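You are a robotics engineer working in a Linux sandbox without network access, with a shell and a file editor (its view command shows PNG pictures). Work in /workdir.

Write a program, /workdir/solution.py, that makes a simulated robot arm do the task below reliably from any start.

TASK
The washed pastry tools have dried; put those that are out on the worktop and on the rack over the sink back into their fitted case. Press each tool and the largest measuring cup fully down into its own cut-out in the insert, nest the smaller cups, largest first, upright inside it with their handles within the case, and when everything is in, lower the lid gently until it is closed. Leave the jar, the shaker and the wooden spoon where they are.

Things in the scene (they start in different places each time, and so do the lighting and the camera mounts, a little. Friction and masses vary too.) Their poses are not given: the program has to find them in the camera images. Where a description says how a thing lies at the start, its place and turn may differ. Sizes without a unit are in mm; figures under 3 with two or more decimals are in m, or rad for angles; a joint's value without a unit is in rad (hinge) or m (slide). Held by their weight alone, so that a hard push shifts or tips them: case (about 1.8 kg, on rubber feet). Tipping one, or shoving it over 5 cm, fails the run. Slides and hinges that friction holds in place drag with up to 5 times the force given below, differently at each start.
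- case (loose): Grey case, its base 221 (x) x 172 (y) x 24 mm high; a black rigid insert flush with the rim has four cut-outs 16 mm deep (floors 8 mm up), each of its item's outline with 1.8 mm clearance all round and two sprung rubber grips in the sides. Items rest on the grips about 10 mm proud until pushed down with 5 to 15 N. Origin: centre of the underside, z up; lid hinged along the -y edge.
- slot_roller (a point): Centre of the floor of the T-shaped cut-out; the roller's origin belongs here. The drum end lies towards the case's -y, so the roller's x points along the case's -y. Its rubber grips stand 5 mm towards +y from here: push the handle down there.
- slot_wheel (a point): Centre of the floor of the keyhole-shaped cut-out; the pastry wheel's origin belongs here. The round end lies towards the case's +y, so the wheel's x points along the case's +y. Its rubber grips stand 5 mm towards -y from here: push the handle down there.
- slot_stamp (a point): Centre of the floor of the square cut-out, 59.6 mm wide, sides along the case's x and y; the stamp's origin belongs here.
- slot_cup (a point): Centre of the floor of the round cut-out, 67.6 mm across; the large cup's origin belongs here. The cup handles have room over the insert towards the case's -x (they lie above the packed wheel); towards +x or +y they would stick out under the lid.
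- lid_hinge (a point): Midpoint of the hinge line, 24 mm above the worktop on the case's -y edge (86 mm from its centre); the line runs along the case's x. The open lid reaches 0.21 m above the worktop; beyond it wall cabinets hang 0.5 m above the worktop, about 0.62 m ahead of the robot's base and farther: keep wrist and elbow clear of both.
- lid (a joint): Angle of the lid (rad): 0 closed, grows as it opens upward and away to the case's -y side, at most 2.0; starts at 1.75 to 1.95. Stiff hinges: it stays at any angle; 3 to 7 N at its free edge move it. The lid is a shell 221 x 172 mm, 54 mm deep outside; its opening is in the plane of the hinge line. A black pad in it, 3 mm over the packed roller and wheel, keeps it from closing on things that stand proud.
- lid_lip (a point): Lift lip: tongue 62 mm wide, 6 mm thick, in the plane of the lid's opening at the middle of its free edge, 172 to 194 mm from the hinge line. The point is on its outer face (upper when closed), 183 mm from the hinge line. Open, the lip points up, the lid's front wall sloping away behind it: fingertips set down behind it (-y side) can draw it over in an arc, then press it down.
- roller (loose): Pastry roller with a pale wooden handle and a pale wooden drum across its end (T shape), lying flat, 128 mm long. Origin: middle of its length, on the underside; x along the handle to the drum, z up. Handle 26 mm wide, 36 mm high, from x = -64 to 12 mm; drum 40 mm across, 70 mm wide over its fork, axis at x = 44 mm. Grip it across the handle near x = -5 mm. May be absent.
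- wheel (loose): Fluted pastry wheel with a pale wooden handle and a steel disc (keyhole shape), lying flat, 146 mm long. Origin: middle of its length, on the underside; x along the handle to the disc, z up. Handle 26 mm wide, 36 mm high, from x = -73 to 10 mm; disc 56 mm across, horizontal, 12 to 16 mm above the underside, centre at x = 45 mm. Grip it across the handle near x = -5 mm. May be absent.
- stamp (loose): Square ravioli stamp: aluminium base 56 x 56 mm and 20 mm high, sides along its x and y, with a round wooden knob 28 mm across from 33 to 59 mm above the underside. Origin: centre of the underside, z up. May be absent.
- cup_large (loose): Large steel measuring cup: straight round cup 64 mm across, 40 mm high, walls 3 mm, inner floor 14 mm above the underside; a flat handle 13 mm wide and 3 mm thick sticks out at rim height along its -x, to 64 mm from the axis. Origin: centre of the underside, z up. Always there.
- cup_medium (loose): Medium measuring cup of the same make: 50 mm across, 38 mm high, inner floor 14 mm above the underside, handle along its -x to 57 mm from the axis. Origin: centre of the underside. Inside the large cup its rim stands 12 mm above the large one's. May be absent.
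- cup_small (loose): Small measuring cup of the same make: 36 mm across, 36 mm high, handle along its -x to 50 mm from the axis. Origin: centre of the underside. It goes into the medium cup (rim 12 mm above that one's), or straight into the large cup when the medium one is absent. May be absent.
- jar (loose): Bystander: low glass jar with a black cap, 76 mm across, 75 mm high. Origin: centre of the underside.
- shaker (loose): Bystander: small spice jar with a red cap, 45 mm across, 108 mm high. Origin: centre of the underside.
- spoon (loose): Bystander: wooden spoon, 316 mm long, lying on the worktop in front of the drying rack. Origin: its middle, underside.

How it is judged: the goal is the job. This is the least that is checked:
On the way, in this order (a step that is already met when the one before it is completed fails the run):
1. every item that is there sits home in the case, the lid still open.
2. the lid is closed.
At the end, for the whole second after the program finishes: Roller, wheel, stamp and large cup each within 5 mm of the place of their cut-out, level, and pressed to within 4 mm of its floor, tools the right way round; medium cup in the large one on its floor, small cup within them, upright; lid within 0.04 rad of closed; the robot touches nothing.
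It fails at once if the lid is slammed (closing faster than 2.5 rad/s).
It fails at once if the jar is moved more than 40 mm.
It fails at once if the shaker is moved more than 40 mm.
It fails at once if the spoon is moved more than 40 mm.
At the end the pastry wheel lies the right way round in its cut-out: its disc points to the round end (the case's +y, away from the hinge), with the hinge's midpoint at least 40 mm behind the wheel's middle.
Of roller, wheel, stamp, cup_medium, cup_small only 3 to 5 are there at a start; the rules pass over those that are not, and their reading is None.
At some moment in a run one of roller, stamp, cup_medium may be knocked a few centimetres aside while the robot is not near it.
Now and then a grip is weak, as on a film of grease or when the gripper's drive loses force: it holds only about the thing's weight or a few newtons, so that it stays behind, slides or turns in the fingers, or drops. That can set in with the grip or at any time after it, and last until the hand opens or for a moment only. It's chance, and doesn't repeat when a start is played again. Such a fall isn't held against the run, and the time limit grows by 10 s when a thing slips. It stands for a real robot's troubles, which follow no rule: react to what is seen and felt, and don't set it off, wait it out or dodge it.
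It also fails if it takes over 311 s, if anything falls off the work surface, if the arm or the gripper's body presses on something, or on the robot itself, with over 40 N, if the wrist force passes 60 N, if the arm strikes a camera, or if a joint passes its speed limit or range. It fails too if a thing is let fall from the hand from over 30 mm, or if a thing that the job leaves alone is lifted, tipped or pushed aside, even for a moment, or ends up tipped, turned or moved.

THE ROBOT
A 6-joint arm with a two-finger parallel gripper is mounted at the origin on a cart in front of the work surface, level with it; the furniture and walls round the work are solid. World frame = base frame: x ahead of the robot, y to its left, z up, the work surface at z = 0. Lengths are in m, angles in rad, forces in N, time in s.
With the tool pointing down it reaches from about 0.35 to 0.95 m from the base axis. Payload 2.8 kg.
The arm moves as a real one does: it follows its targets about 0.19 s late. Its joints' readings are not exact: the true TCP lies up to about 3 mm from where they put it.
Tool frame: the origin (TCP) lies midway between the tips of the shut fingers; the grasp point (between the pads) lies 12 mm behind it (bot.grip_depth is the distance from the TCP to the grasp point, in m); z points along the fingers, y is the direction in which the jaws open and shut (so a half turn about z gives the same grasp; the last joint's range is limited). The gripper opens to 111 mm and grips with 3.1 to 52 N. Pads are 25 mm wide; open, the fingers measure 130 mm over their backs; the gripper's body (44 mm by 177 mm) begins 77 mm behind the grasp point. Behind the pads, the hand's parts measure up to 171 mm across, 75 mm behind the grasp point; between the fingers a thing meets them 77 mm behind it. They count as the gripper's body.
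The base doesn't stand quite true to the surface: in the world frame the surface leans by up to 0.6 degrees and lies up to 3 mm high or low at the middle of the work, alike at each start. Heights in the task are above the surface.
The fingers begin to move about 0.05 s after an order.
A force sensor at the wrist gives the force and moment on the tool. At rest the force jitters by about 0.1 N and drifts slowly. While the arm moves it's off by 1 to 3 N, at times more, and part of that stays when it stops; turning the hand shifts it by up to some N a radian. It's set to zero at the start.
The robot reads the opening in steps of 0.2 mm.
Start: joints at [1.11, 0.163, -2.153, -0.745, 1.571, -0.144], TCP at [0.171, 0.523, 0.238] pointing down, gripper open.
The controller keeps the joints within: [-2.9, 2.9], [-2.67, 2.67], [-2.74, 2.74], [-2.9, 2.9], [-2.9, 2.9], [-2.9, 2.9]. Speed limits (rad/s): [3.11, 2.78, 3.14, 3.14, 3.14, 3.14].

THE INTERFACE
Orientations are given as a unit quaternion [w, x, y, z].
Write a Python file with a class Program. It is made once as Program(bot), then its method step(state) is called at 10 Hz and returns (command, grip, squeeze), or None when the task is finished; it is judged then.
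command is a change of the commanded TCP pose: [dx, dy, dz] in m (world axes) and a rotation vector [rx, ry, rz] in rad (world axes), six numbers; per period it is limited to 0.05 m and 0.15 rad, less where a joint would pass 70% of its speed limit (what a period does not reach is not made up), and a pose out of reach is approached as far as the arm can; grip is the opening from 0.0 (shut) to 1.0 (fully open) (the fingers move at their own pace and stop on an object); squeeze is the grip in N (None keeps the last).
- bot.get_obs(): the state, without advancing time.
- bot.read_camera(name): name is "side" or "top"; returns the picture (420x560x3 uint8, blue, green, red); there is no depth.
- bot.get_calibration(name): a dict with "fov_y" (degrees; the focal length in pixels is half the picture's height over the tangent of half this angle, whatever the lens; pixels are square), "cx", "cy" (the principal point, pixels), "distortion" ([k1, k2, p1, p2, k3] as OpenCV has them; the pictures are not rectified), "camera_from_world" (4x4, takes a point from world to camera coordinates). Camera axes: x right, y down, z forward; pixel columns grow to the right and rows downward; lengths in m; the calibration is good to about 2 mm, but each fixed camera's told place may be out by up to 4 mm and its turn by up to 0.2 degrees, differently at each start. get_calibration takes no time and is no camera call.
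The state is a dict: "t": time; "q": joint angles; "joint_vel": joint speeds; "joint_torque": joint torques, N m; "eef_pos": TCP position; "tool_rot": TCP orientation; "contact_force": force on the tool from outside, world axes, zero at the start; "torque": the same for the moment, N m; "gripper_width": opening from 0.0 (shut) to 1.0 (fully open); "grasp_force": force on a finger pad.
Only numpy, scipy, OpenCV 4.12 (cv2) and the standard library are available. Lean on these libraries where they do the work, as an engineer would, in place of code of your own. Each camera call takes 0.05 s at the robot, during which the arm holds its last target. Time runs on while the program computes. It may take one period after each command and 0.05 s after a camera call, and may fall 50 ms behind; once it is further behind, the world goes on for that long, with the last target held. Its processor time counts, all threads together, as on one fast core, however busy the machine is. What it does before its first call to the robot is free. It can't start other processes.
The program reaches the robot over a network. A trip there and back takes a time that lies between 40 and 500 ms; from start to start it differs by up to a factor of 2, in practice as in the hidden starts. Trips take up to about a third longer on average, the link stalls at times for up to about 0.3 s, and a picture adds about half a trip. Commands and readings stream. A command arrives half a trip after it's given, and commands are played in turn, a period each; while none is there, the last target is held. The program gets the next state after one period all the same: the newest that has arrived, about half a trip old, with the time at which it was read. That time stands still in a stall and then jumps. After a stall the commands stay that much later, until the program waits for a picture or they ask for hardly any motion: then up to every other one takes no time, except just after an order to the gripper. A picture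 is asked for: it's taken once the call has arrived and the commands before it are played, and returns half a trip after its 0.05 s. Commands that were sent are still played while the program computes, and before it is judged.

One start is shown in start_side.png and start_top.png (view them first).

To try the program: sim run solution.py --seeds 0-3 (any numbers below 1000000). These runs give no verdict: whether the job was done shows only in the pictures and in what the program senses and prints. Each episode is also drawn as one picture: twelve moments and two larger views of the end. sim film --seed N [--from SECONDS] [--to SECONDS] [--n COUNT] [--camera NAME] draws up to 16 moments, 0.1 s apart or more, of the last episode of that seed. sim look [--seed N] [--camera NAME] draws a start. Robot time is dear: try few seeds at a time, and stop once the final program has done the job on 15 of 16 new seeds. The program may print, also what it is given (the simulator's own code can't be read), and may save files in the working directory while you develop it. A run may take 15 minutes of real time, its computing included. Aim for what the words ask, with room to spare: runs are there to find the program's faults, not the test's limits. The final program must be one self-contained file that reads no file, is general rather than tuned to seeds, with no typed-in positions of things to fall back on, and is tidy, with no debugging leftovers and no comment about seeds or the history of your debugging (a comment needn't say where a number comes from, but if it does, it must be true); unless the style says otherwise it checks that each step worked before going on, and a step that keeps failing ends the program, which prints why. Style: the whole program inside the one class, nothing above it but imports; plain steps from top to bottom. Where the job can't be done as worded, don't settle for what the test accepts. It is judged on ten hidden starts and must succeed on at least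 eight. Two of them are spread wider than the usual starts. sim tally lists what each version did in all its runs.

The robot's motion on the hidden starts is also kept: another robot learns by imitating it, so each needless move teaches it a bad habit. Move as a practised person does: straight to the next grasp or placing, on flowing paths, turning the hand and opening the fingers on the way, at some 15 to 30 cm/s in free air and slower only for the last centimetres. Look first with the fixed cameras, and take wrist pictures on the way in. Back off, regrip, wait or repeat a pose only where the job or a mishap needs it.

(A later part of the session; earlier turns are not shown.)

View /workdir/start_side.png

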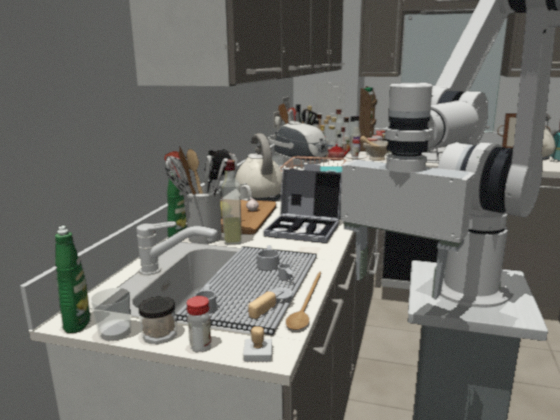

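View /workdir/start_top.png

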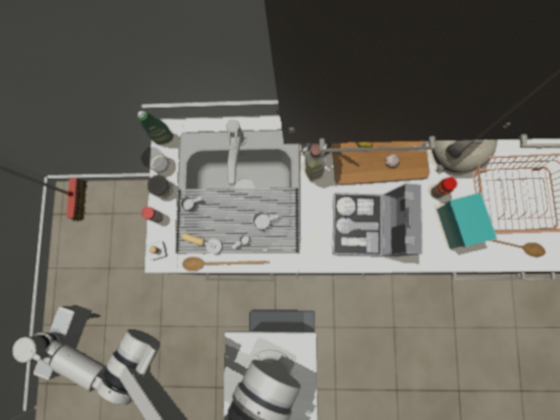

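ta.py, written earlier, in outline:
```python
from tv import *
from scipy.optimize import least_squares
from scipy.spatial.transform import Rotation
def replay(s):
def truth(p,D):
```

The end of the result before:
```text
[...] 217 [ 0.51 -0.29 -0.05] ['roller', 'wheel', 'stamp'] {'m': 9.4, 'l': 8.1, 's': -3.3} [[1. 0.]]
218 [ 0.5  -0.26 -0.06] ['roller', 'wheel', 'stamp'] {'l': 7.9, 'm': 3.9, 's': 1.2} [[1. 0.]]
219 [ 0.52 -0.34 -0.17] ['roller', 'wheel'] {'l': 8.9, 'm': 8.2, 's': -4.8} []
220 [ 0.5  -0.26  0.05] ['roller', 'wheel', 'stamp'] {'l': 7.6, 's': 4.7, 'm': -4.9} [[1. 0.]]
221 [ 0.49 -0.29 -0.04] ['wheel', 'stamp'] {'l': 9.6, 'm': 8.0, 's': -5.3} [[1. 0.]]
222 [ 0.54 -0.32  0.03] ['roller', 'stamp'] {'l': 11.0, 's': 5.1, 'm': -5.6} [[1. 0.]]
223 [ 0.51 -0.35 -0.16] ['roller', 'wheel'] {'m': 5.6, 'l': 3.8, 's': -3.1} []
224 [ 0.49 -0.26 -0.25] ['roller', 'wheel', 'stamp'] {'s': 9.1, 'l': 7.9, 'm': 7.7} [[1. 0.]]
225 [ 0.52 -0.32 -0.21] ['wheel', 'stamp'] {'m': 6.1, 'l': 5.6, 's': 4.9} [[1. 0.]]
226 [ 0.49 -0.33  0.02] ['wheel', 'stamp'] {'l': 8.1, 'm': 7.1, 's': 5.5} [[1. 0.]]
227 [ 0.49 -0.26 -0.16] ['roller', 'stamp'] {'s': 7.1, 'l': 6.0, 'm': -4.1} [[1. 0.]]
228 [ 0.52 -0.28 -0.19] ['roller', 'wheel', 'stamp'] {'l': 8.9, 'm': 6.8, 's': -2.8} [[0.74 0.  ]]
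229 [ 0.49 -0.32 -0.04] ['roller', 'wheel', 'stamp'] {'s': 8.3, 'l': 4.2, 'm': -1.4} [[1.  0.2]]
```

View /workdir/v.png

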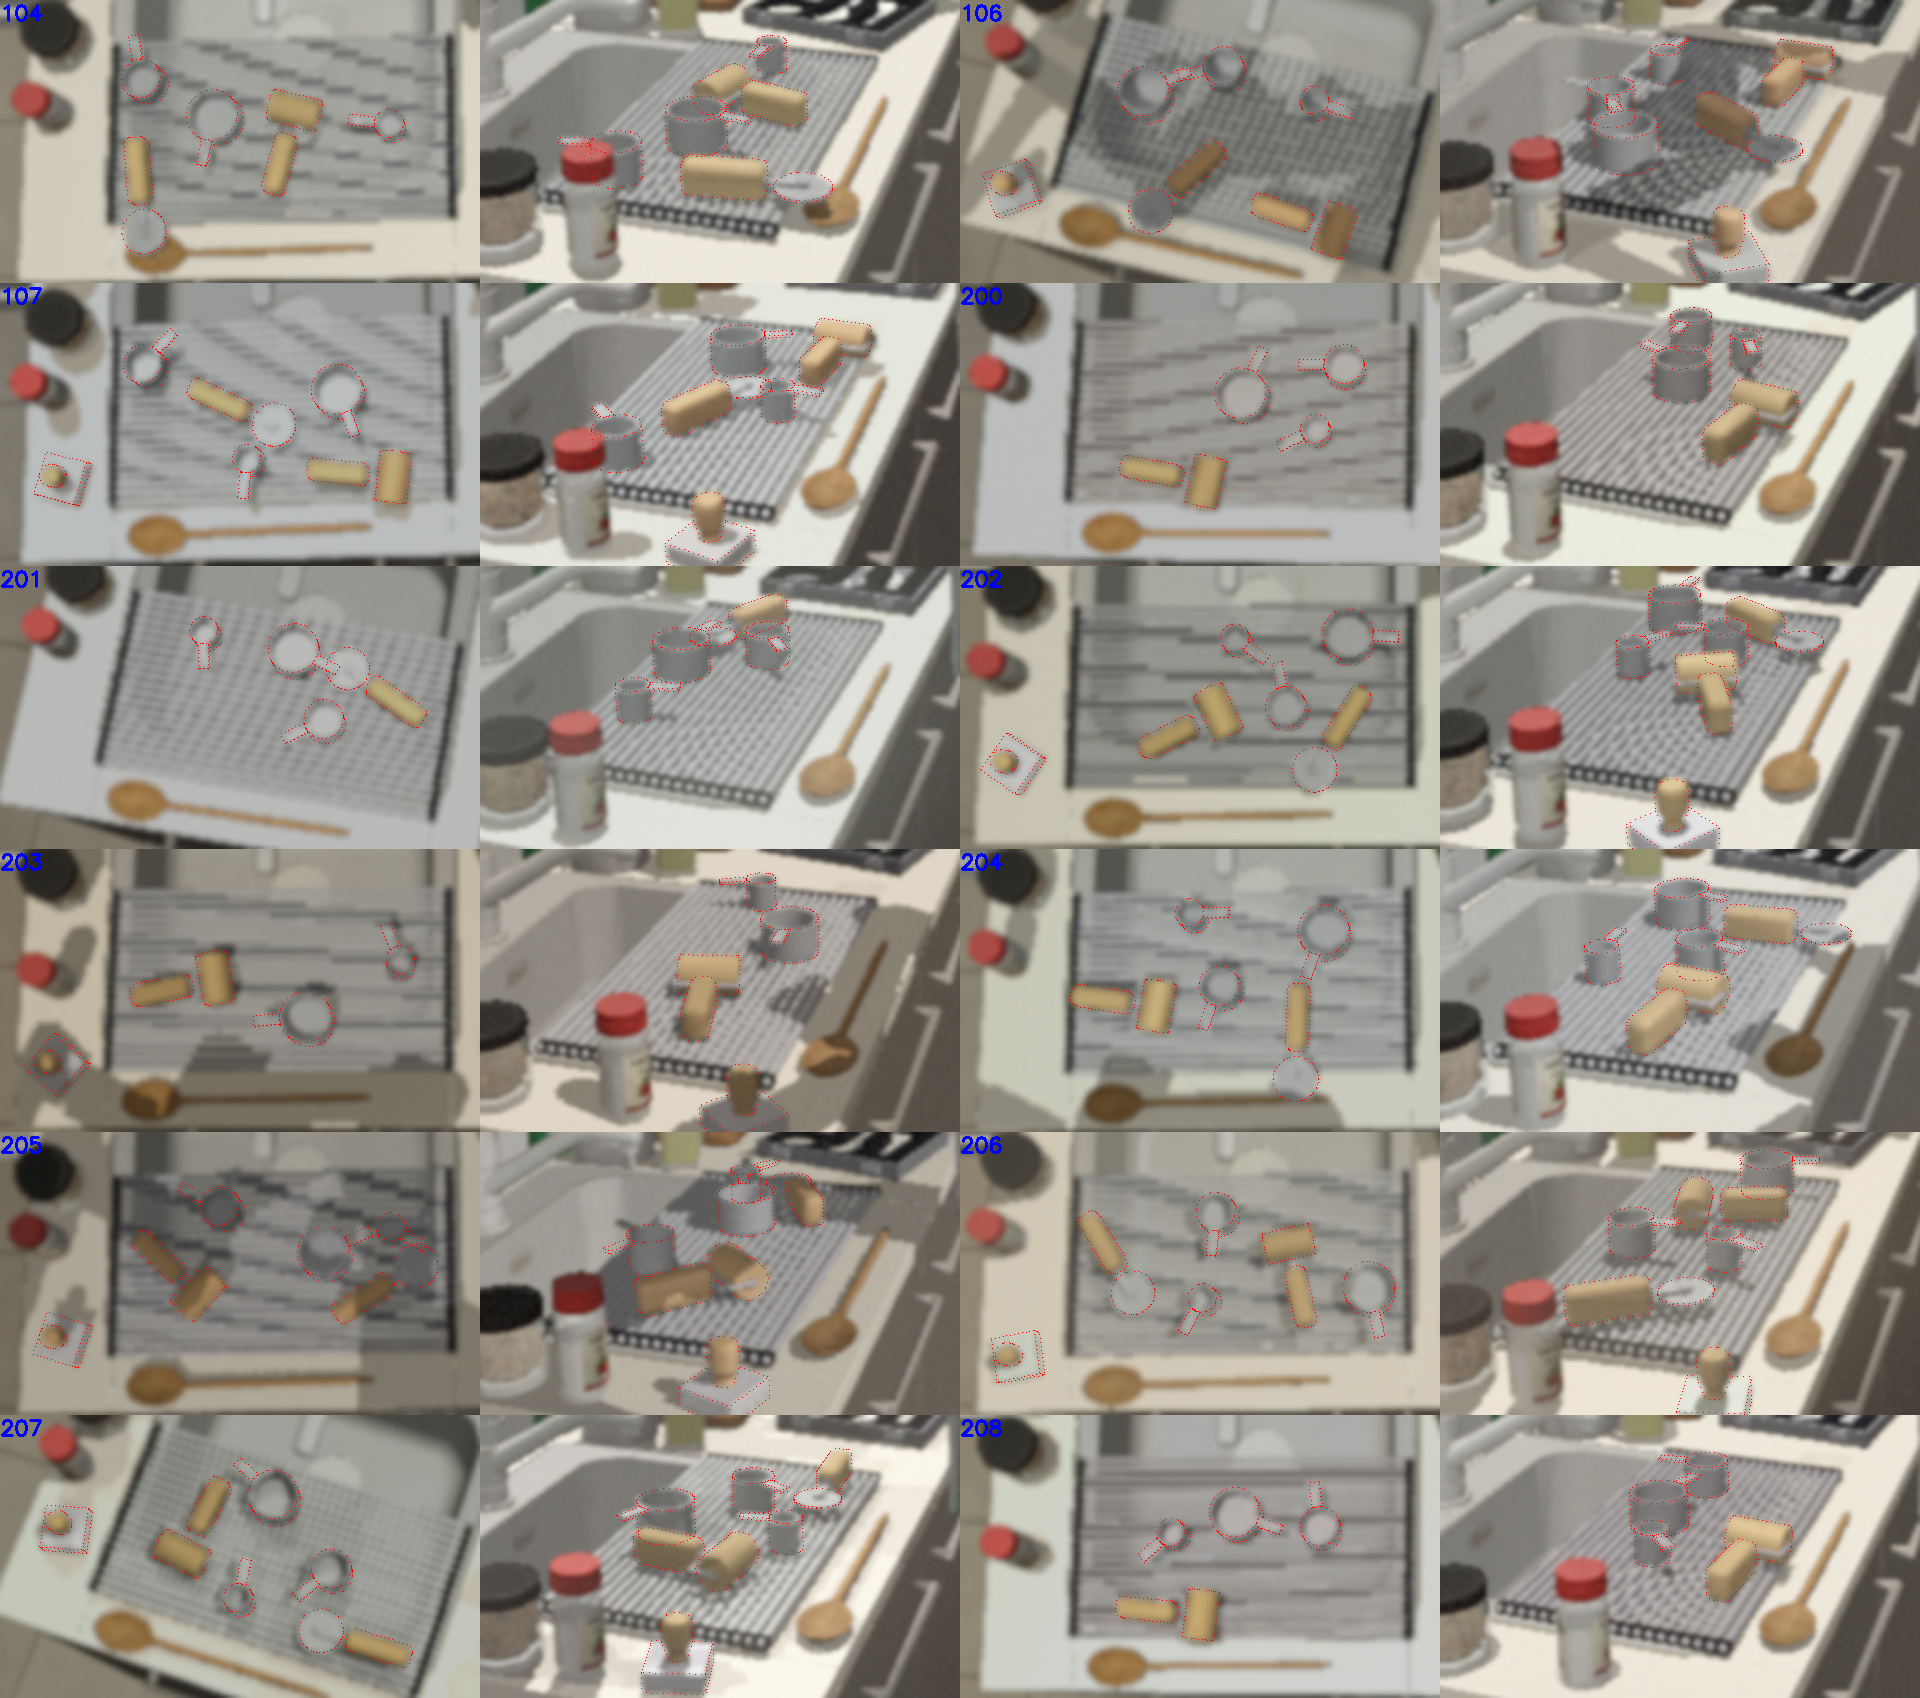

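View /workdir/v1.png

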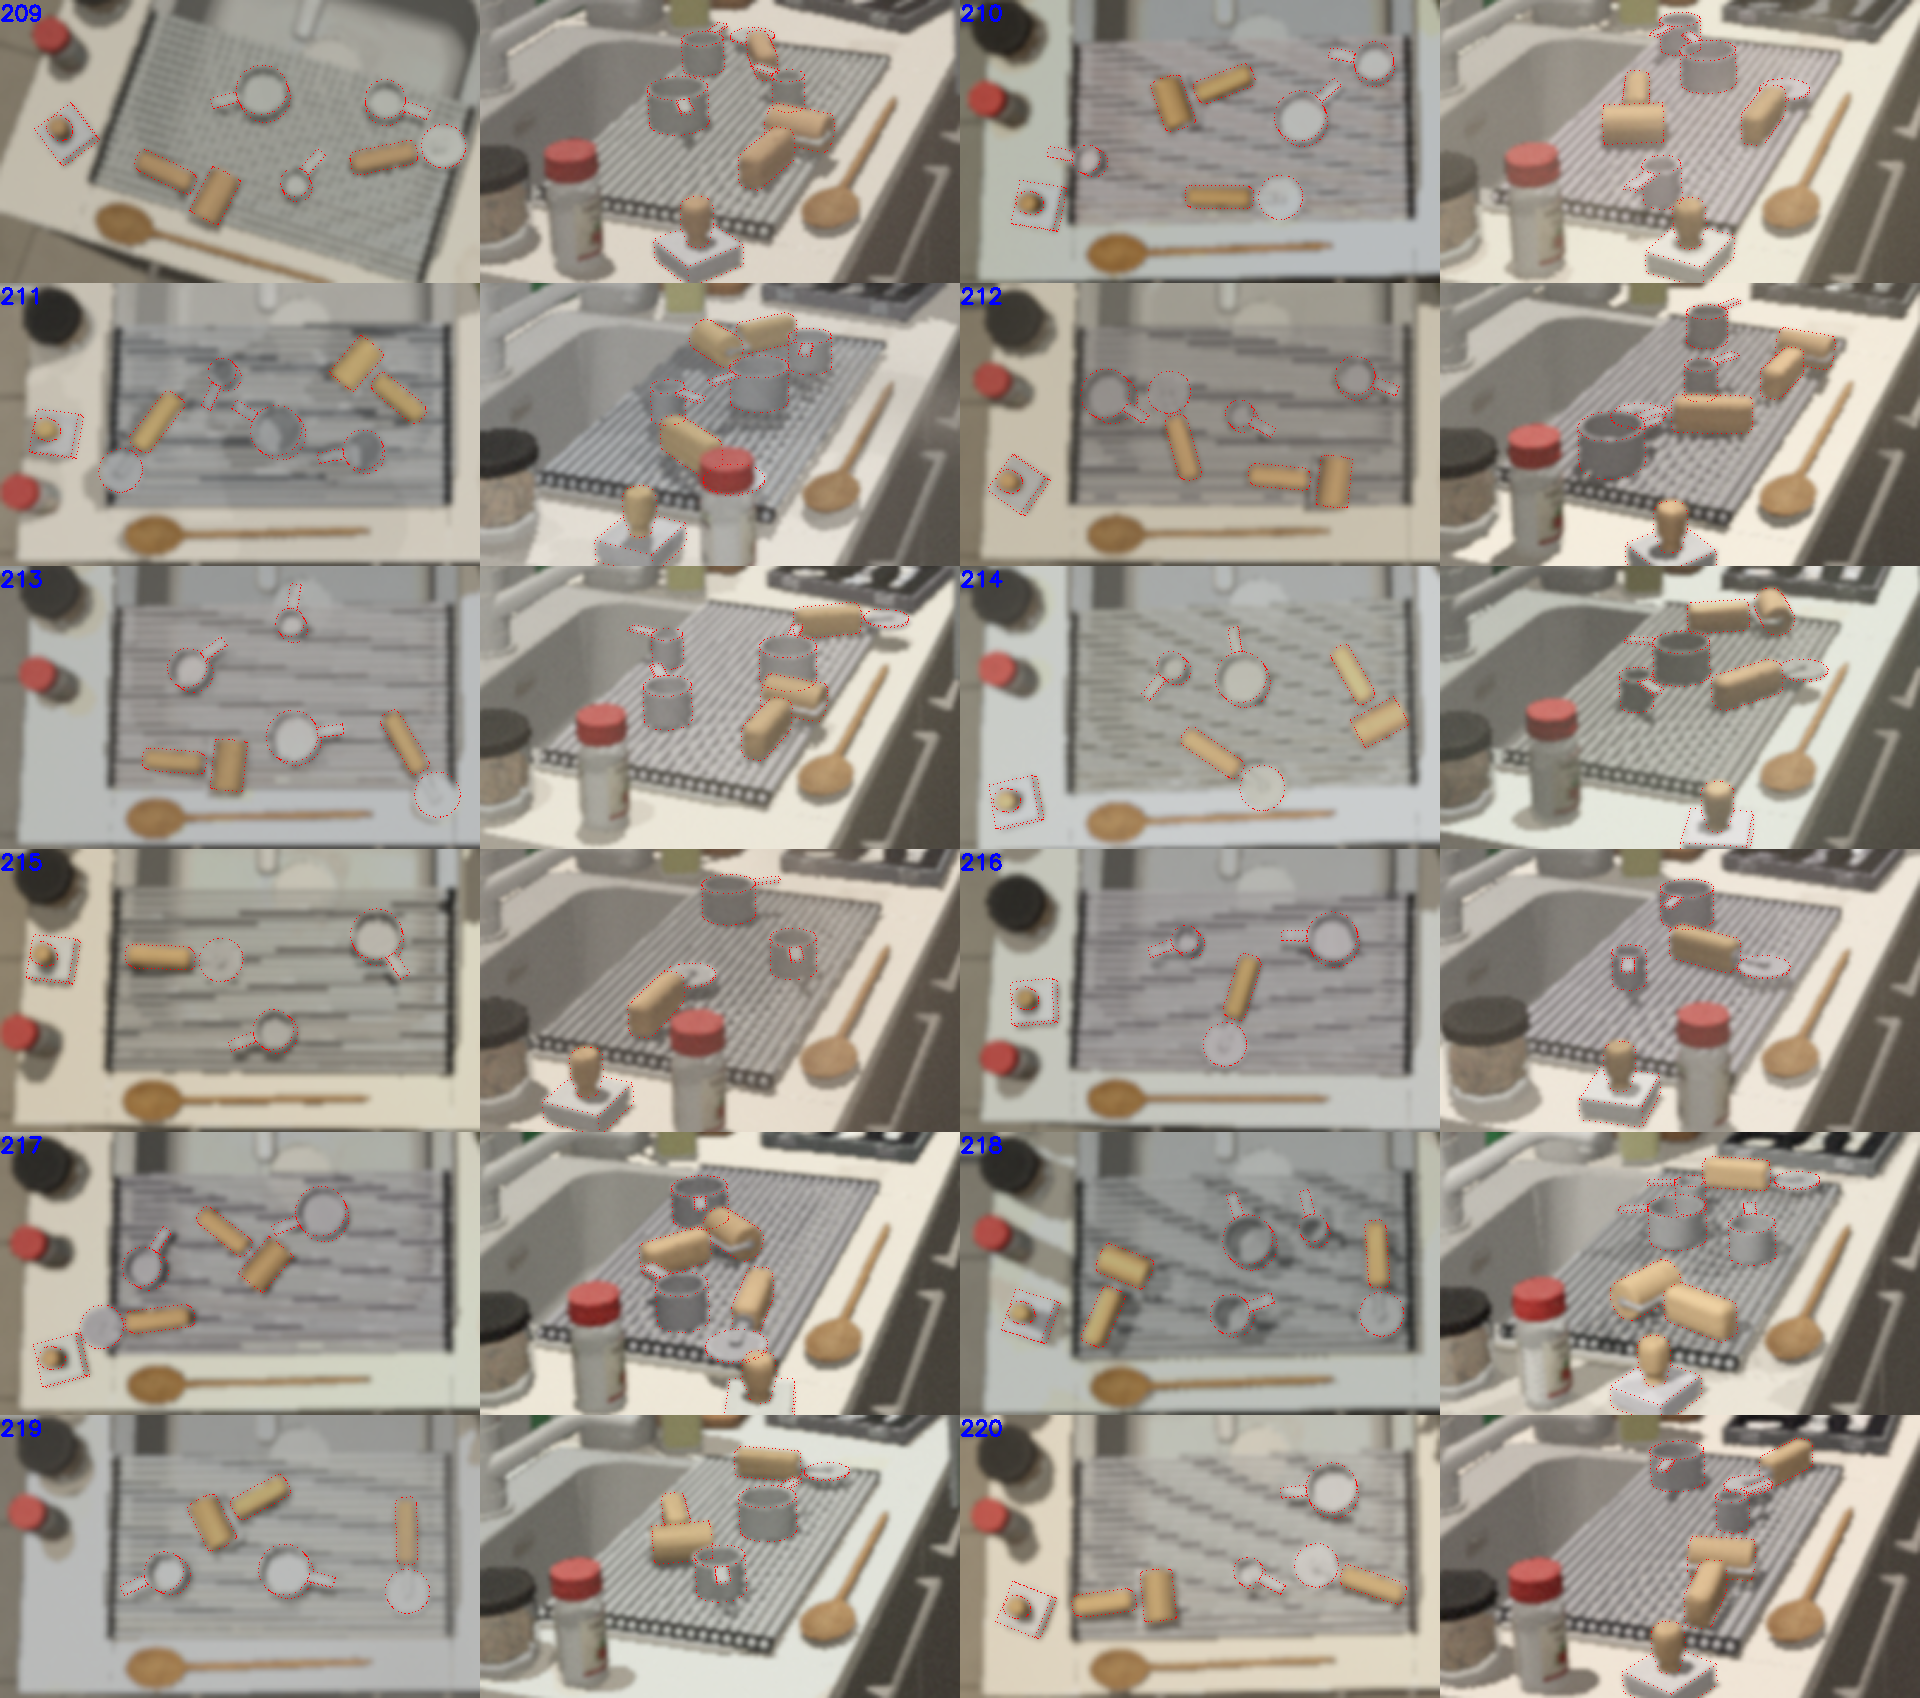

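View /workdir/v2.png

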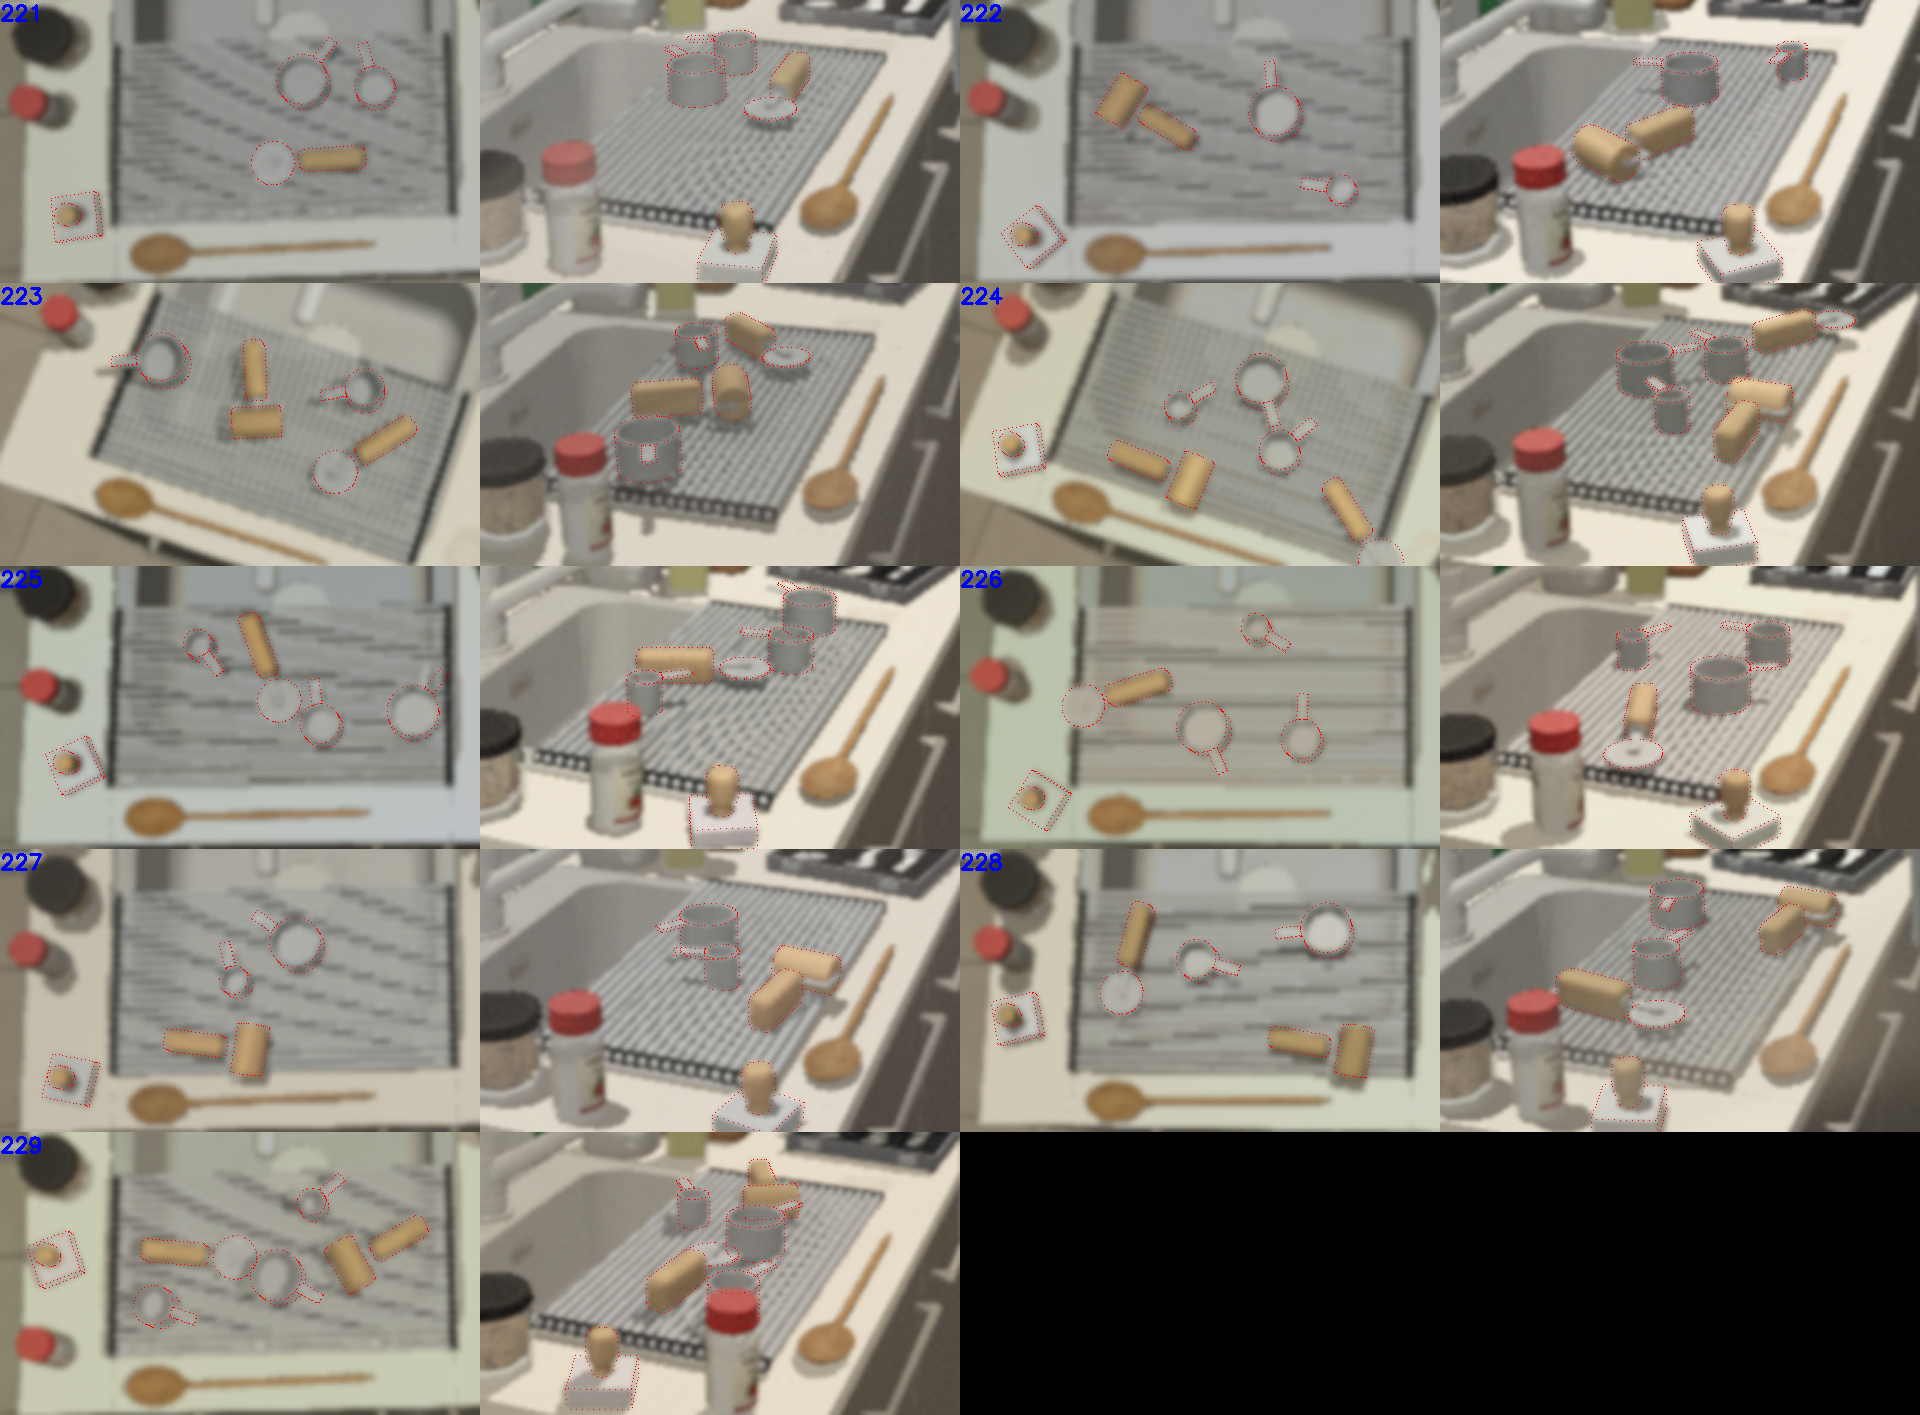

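```bash
cd /workdir && cat > zz.py <<'E'
from ta import *
def sur(s):
    d=load(s);b=B(d);b.read_camera=lambda n:d['img'][n][0];p=P(b);p.note=lambda *a:0;p.survey()
    for v in p.views:v.colour=d['img'][v.name][0].astype(np.float32)
    return p
if __name__=='__main__':
  o=[]
  for s,n in [(206,'stamp'),(214,'stamp'),(217,'stamp'),(206,'cup_small'),(206,'cup_large'),(205,'cup_medium'),(205,'cup_large'),(205,'cup_small'),(211,'cup_small'),(211,'cup_medium'),(229,'cup_medium'),(106,'cup_small')]:
    p=sur(s);q=p.loose[n] if n=='stamp' else p.find_cups(p.views)[n][0]
    if n!='stamp':print(s,n,np.r_[p.cup_cues(p.views[0],n,q[None])[0],p.cup_cues(p.views[1],n,q[None])[0]])
    print(s,p.correction)
    o.append(np.hstack([crop(p,v,q,p.model_edges(p.models[n],q,v.name)[0][::2],53,6,gain=1.6) for v in p.views]));cv2.putText(o[-1],f'{s} {n}',(0,14),0,.6,(255,0,0))
  sheet(o,3)
E
python3 zz.py
```

View /workdir/v.png

```text
206 [-0.24  0.62 -0.57  0.47  0.35 -0.07  0.2   0.45  0.28  0.44  0.31 -0.88 -0.3  -0.17]
214 [-0.19  0.33  0.08  0.13  0.31 -0.49  0.53 -0.6  -0.31 -0.46 -0.31 -0.56 -0.63  0.59]
217 [ 0.46 -0.89  0.49 -0.8   0.19 -0.32  0.2   0.52  0.19 -0.32  0.97  0.13  0.09 -0.05]
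206 cup_small [ 0.32  0.18  0.45  0.44  0.26  0.43  1.    0.    0.63  0.02  0.29 -0.06  0.16]
206 [-0.24  0.62 -0.57  0.47  0.35 -0.07  0.2   0.45  0.28  0.44  0.31 -0.88 -0.3  -0.17]
206 cup_large [0.8  0.57 0.49 0.5  0.59 0.62 0.95 0.15 0.5  0.42 0.07 0.69 0.63]
206 [-0.24  0.62 -0.57  0.47  0.35 -0.07  0.2   0.45  0.28  0.44  0.31 -0.88 -0.3  -0.17]
205 cup_medium [ 0.61  0.55  0.62  0.87  0.23  0.42  0.89 -0.   -0.3   0.56  0.33  0.69  0.67]
205 [-0.51 -0.02 -0.59 -0.17  0.23 -0.36  0.45 -0.73  0.2   0.16 -0.59  0.45 -0.4   0.47]
205 cup_large [ 0.51  0.58  0.4   0.44  0.27  0.49  0.72  0.    0.38 -0.37  0.46  0.29  0.77]
205 [-0.51 -0.02 -0.59 -0.17  0.23 -0.36  0.45 -0.73  0.2   0.16 -0.59  0.45 -0.4   0.47]
205 cup_small [ 0.53  0.49  0.49  0.65  0.63  0.7   0.92  0.   -0.11  0.57  0.7   0.6   0.02]
205 [-0.51 -0.02 -0.59 -0.17  0.23 -0.36  0.45 -0.73  0.2   0.16 -0.59  0.45 -0.4   0.47]
211 cup_small [0.22 0.41 0.21 0.54 0.45 0.6  0.88 0.09 0.58 0.4  0.23 0.1  0.46]
211 [-0.14  0.45 -0.01  0.48  0.06 -0.07  0.26 -0.37  0.1  -0.16  0.39 -0.95 -0.34  0.27]
211 cup_medium [ 0.15  0.56  0.27  0.53  0.36  0.56  0.82 -0.    0.57  0.86  0.66 -0.25  0.25]
211 [-0.14  0.45 -0.01  0.48  0.06 -0.07  0.26 -0.37  0.1  -0.16  0.39 -0.95 -0.34  0.27]
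229 cup_medium [0.58 0.21 0.38 0.33 0.63 0.57 1.   0.67 0.58 0.75 0.68 0.44 0.37]
229 [-0.89 -0.46  0.12 -0.95  0.47 -0.04 -0.11  0.81  0.29  0.76  1.15  0.31 -0.4  -0.11]
106 cup_small [0.05 0.39 0.23 0.22 0.44 0.68 0.82 0.   0.87 0.83 0.74 0.51 0.34]
106 [-0.67 -0.06  0.09  0.02  0.68  0.16 -0.23  0.64 -0.2   0.08  0.37  0.37 -0.09  0.09]
```

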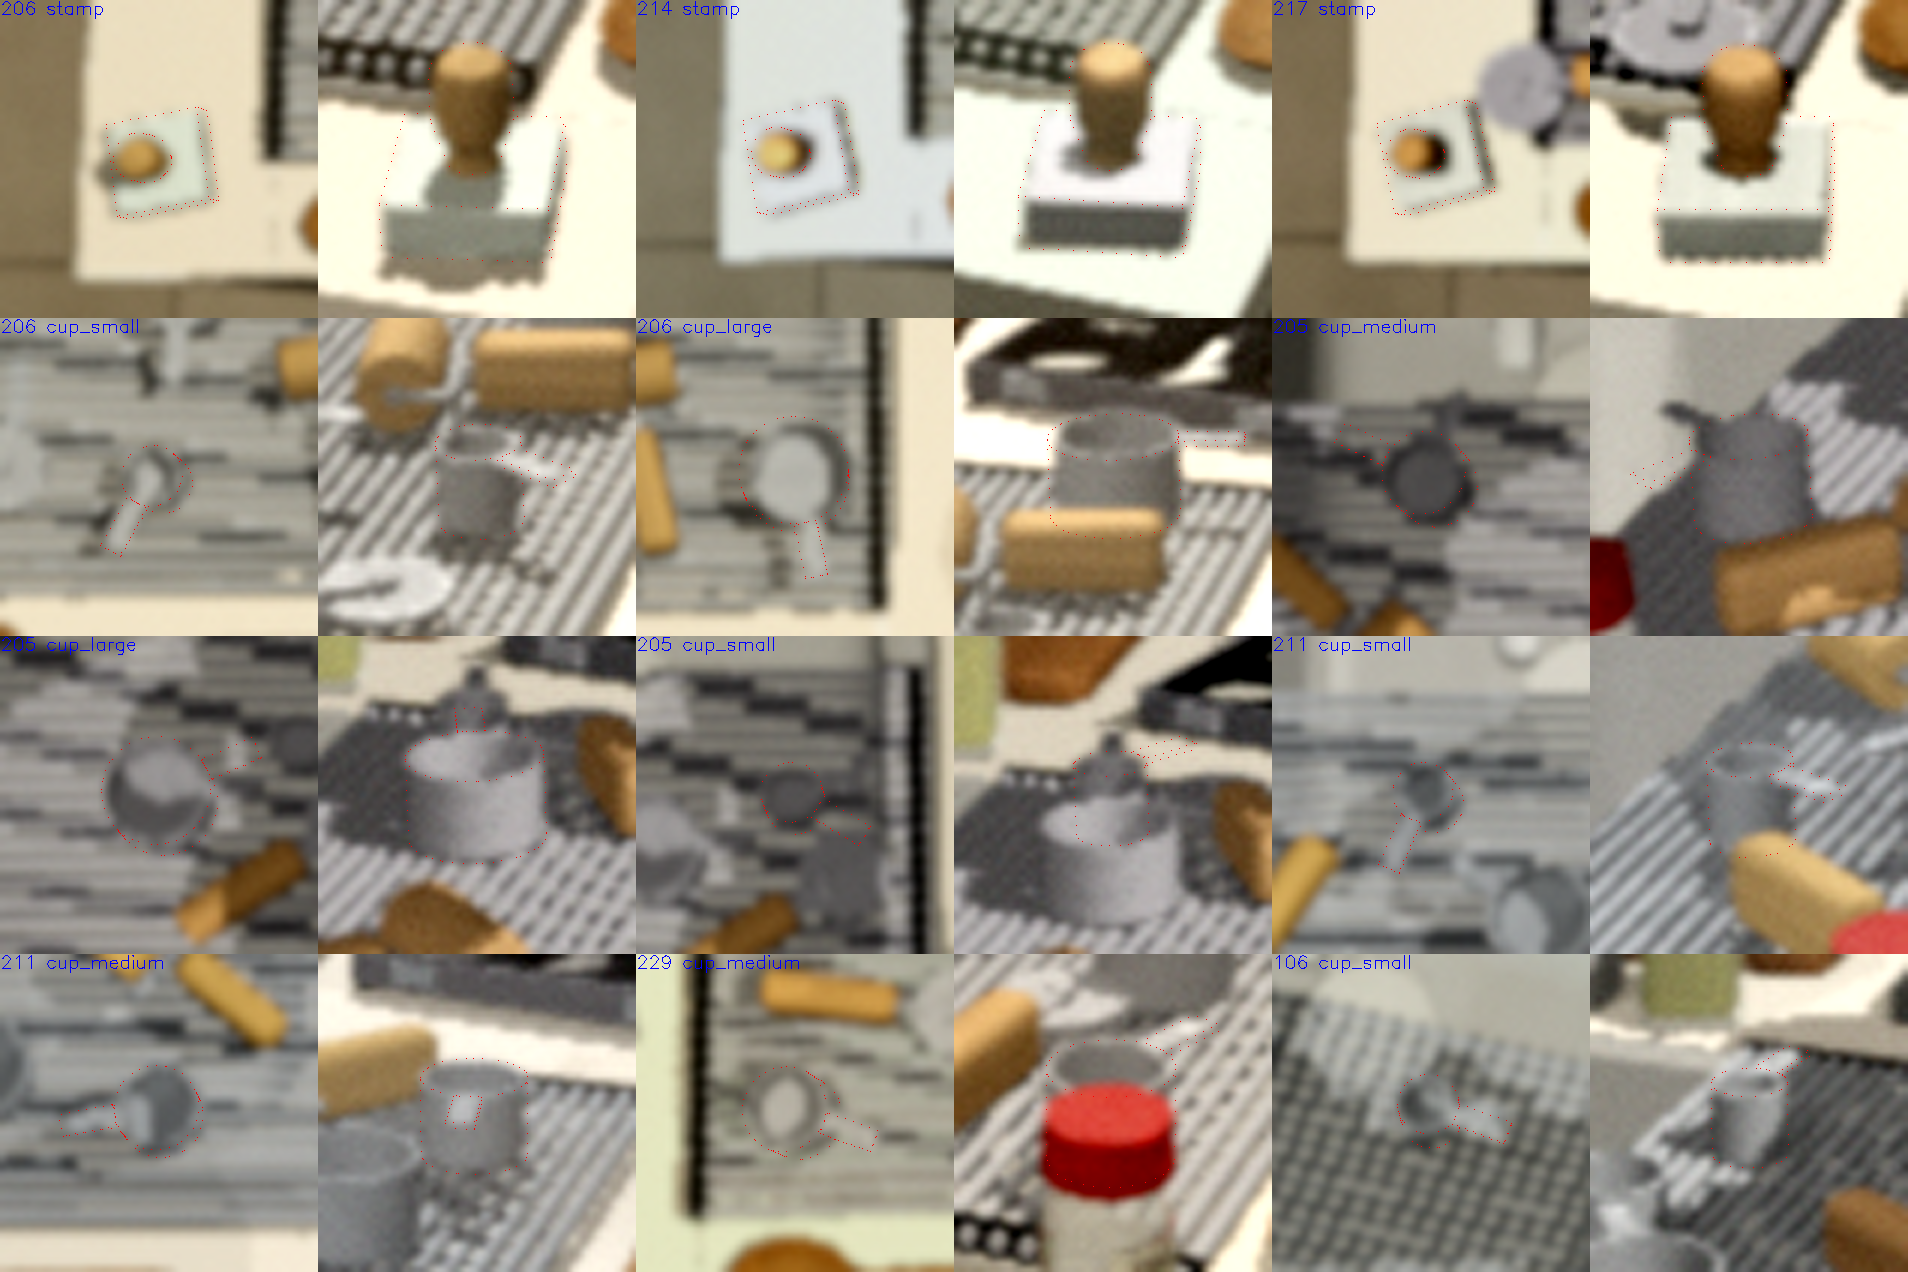

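```bash
cd /workdir && cat > hy.py <<'E'
from zz import *
from multiprocessing import Pool
from scipy.optimize import minimize
from scipy.special import logsumexp
Y=np.arange(-np.pi,np.pi,.05)
def feats(self,views,name,pose):
    radius,height=self.CUPS[name];poses=pose*[1,1,1,0]+self.grid([0],[0],[0],Y)
    line=self.grid(-radius-np.linspace(0.005,0.028,9),[0],[height]);F=[]
    for view in views:
        middle,border=(self.project(self.camera[view.name],self.to_world(poses,line+[0,y,0])) for y in (0,0.0065))
        along=middle[:,-1:]-middle[:,:1]
        normal=along[...,::-1]*[1,-1]/np.linalg.norm(along,axis=-1,keepdims=True)
        half=np.abs(((border-middle)*normal).sum(-1,keepdims=True))
        left,strip,right=(self.sample(view.log,middle+k*(half+1.5)*normal) for k in (-1,0,1))
        edges=sum(self.aligned(view,middle+k*(half+0.3)*normal,along) for k in (-1,1))
        rack=self.over_rack(view,view.log,75)
        if view.name=='top':
            lit=np.percentile(self.seen_at(view,view.log,self.to_world(pose,np.vstack([self.ring(r*(radius-.003),height-.008) for r in(.3,.6,.9)]))),85)-rack
        c=np.tanh((2*strip-left-right)/.25)
        F+=[c.mean(1),edges.mean(1),np.clip(strip-rack,-.2,.1).mean(1),(np.tanh(abs(strip-left)/.12)+np.tanh(abs(strip-right)/.12)).mean(1)/2,np.tanh(abs(strip-rack-lit)/.15).mean(1),np.tanh(abs(np.diff(strip))/.05).mean(1)]
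    return np.array(F).T,lit
def one(p,V,tag):
    out=[]
    for n,(q,sc) in p.find_cups(V).items():
        if sc>-2:
            F,lit=feats(p,V,n,q);out.append(dict(tag=tag,n=n,q=q,sc=sc,F=F,lit=lit,im=[crop(p,v,q,np.zeros((0,3)),53,5,gain=1.6) for v in V],
              tip=[(p.project(p.camera[v.name],p.to_world(q*[1,1,1,0]+p.grid([0],[0],[0],Y),[[-p.CUPS[n][0]-.032,0,p.CUPS[n][1]]]))[:,0]-p.project(p.camera[v.name],q[:3]+[0,0,.02]).round()+26.5)*5 for v in V]))
    return out
def job(a):
    k,s=a
    if k=='s': p=sur(s);return one(p,p.views,str(s))
    p,F,D=replay(s);out=[]
    for V,st,a in F:
        if st['eef_pos'][1]<-.15 and st['grasp_force']<1:
            p.camera=p.corrected(F[-1][2]['corr']);p.case=F[-1][2]['case'];p.packed=a['packed'];out+=one(p,V,'%d@%d'%(s,st['t']))
    return out
if __name__=='__main__':
    with Pool(4) as pl:R=sum(pl.map(job,[('s',s) for s in [*range(32),104,106,107,*range(200,230)]]+[('r',s) for s in(20,23,25,11)]),[])
    pickle.dump(R,open('data/hy.pkl','wb'));print(len(R),np.percentile([r['lit'] for r in R],[0,2,5,10,25,50,100]))
    o=[]
    for r in R:
        s=r['F']@np.tile([1,.4,3.5,0,0,0],2);k=s.argmax();r['m']=s[k]-s[abs(P.wrap(Y-Y[k]))>.5].max();r['k']=k
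    for r in sorted(R,key=lambda r:r['m'])[:24]:
        for im,t in zip(r['im'],r['tip']):cv2.circle(im,tuple(t[r['k']].astype(int)),3,(0,0,255),-1)
        o.append(np.hstack(r['im']));cv2.putText(o[-1],'%s %s y%.1f m%.2f lit%.2f'%(r['tag'],r['n'][4],Y[r['k']],r['m'],r['lit']),(0,16),0,.6,(0,255,255),2)
    sheet(o,4)
E
python3 hy.py
```

View /workdir/v.png

```text
188 [-0.46 -0.24 -0.2  -0.09  0.02  0.07  0.2 ]
```

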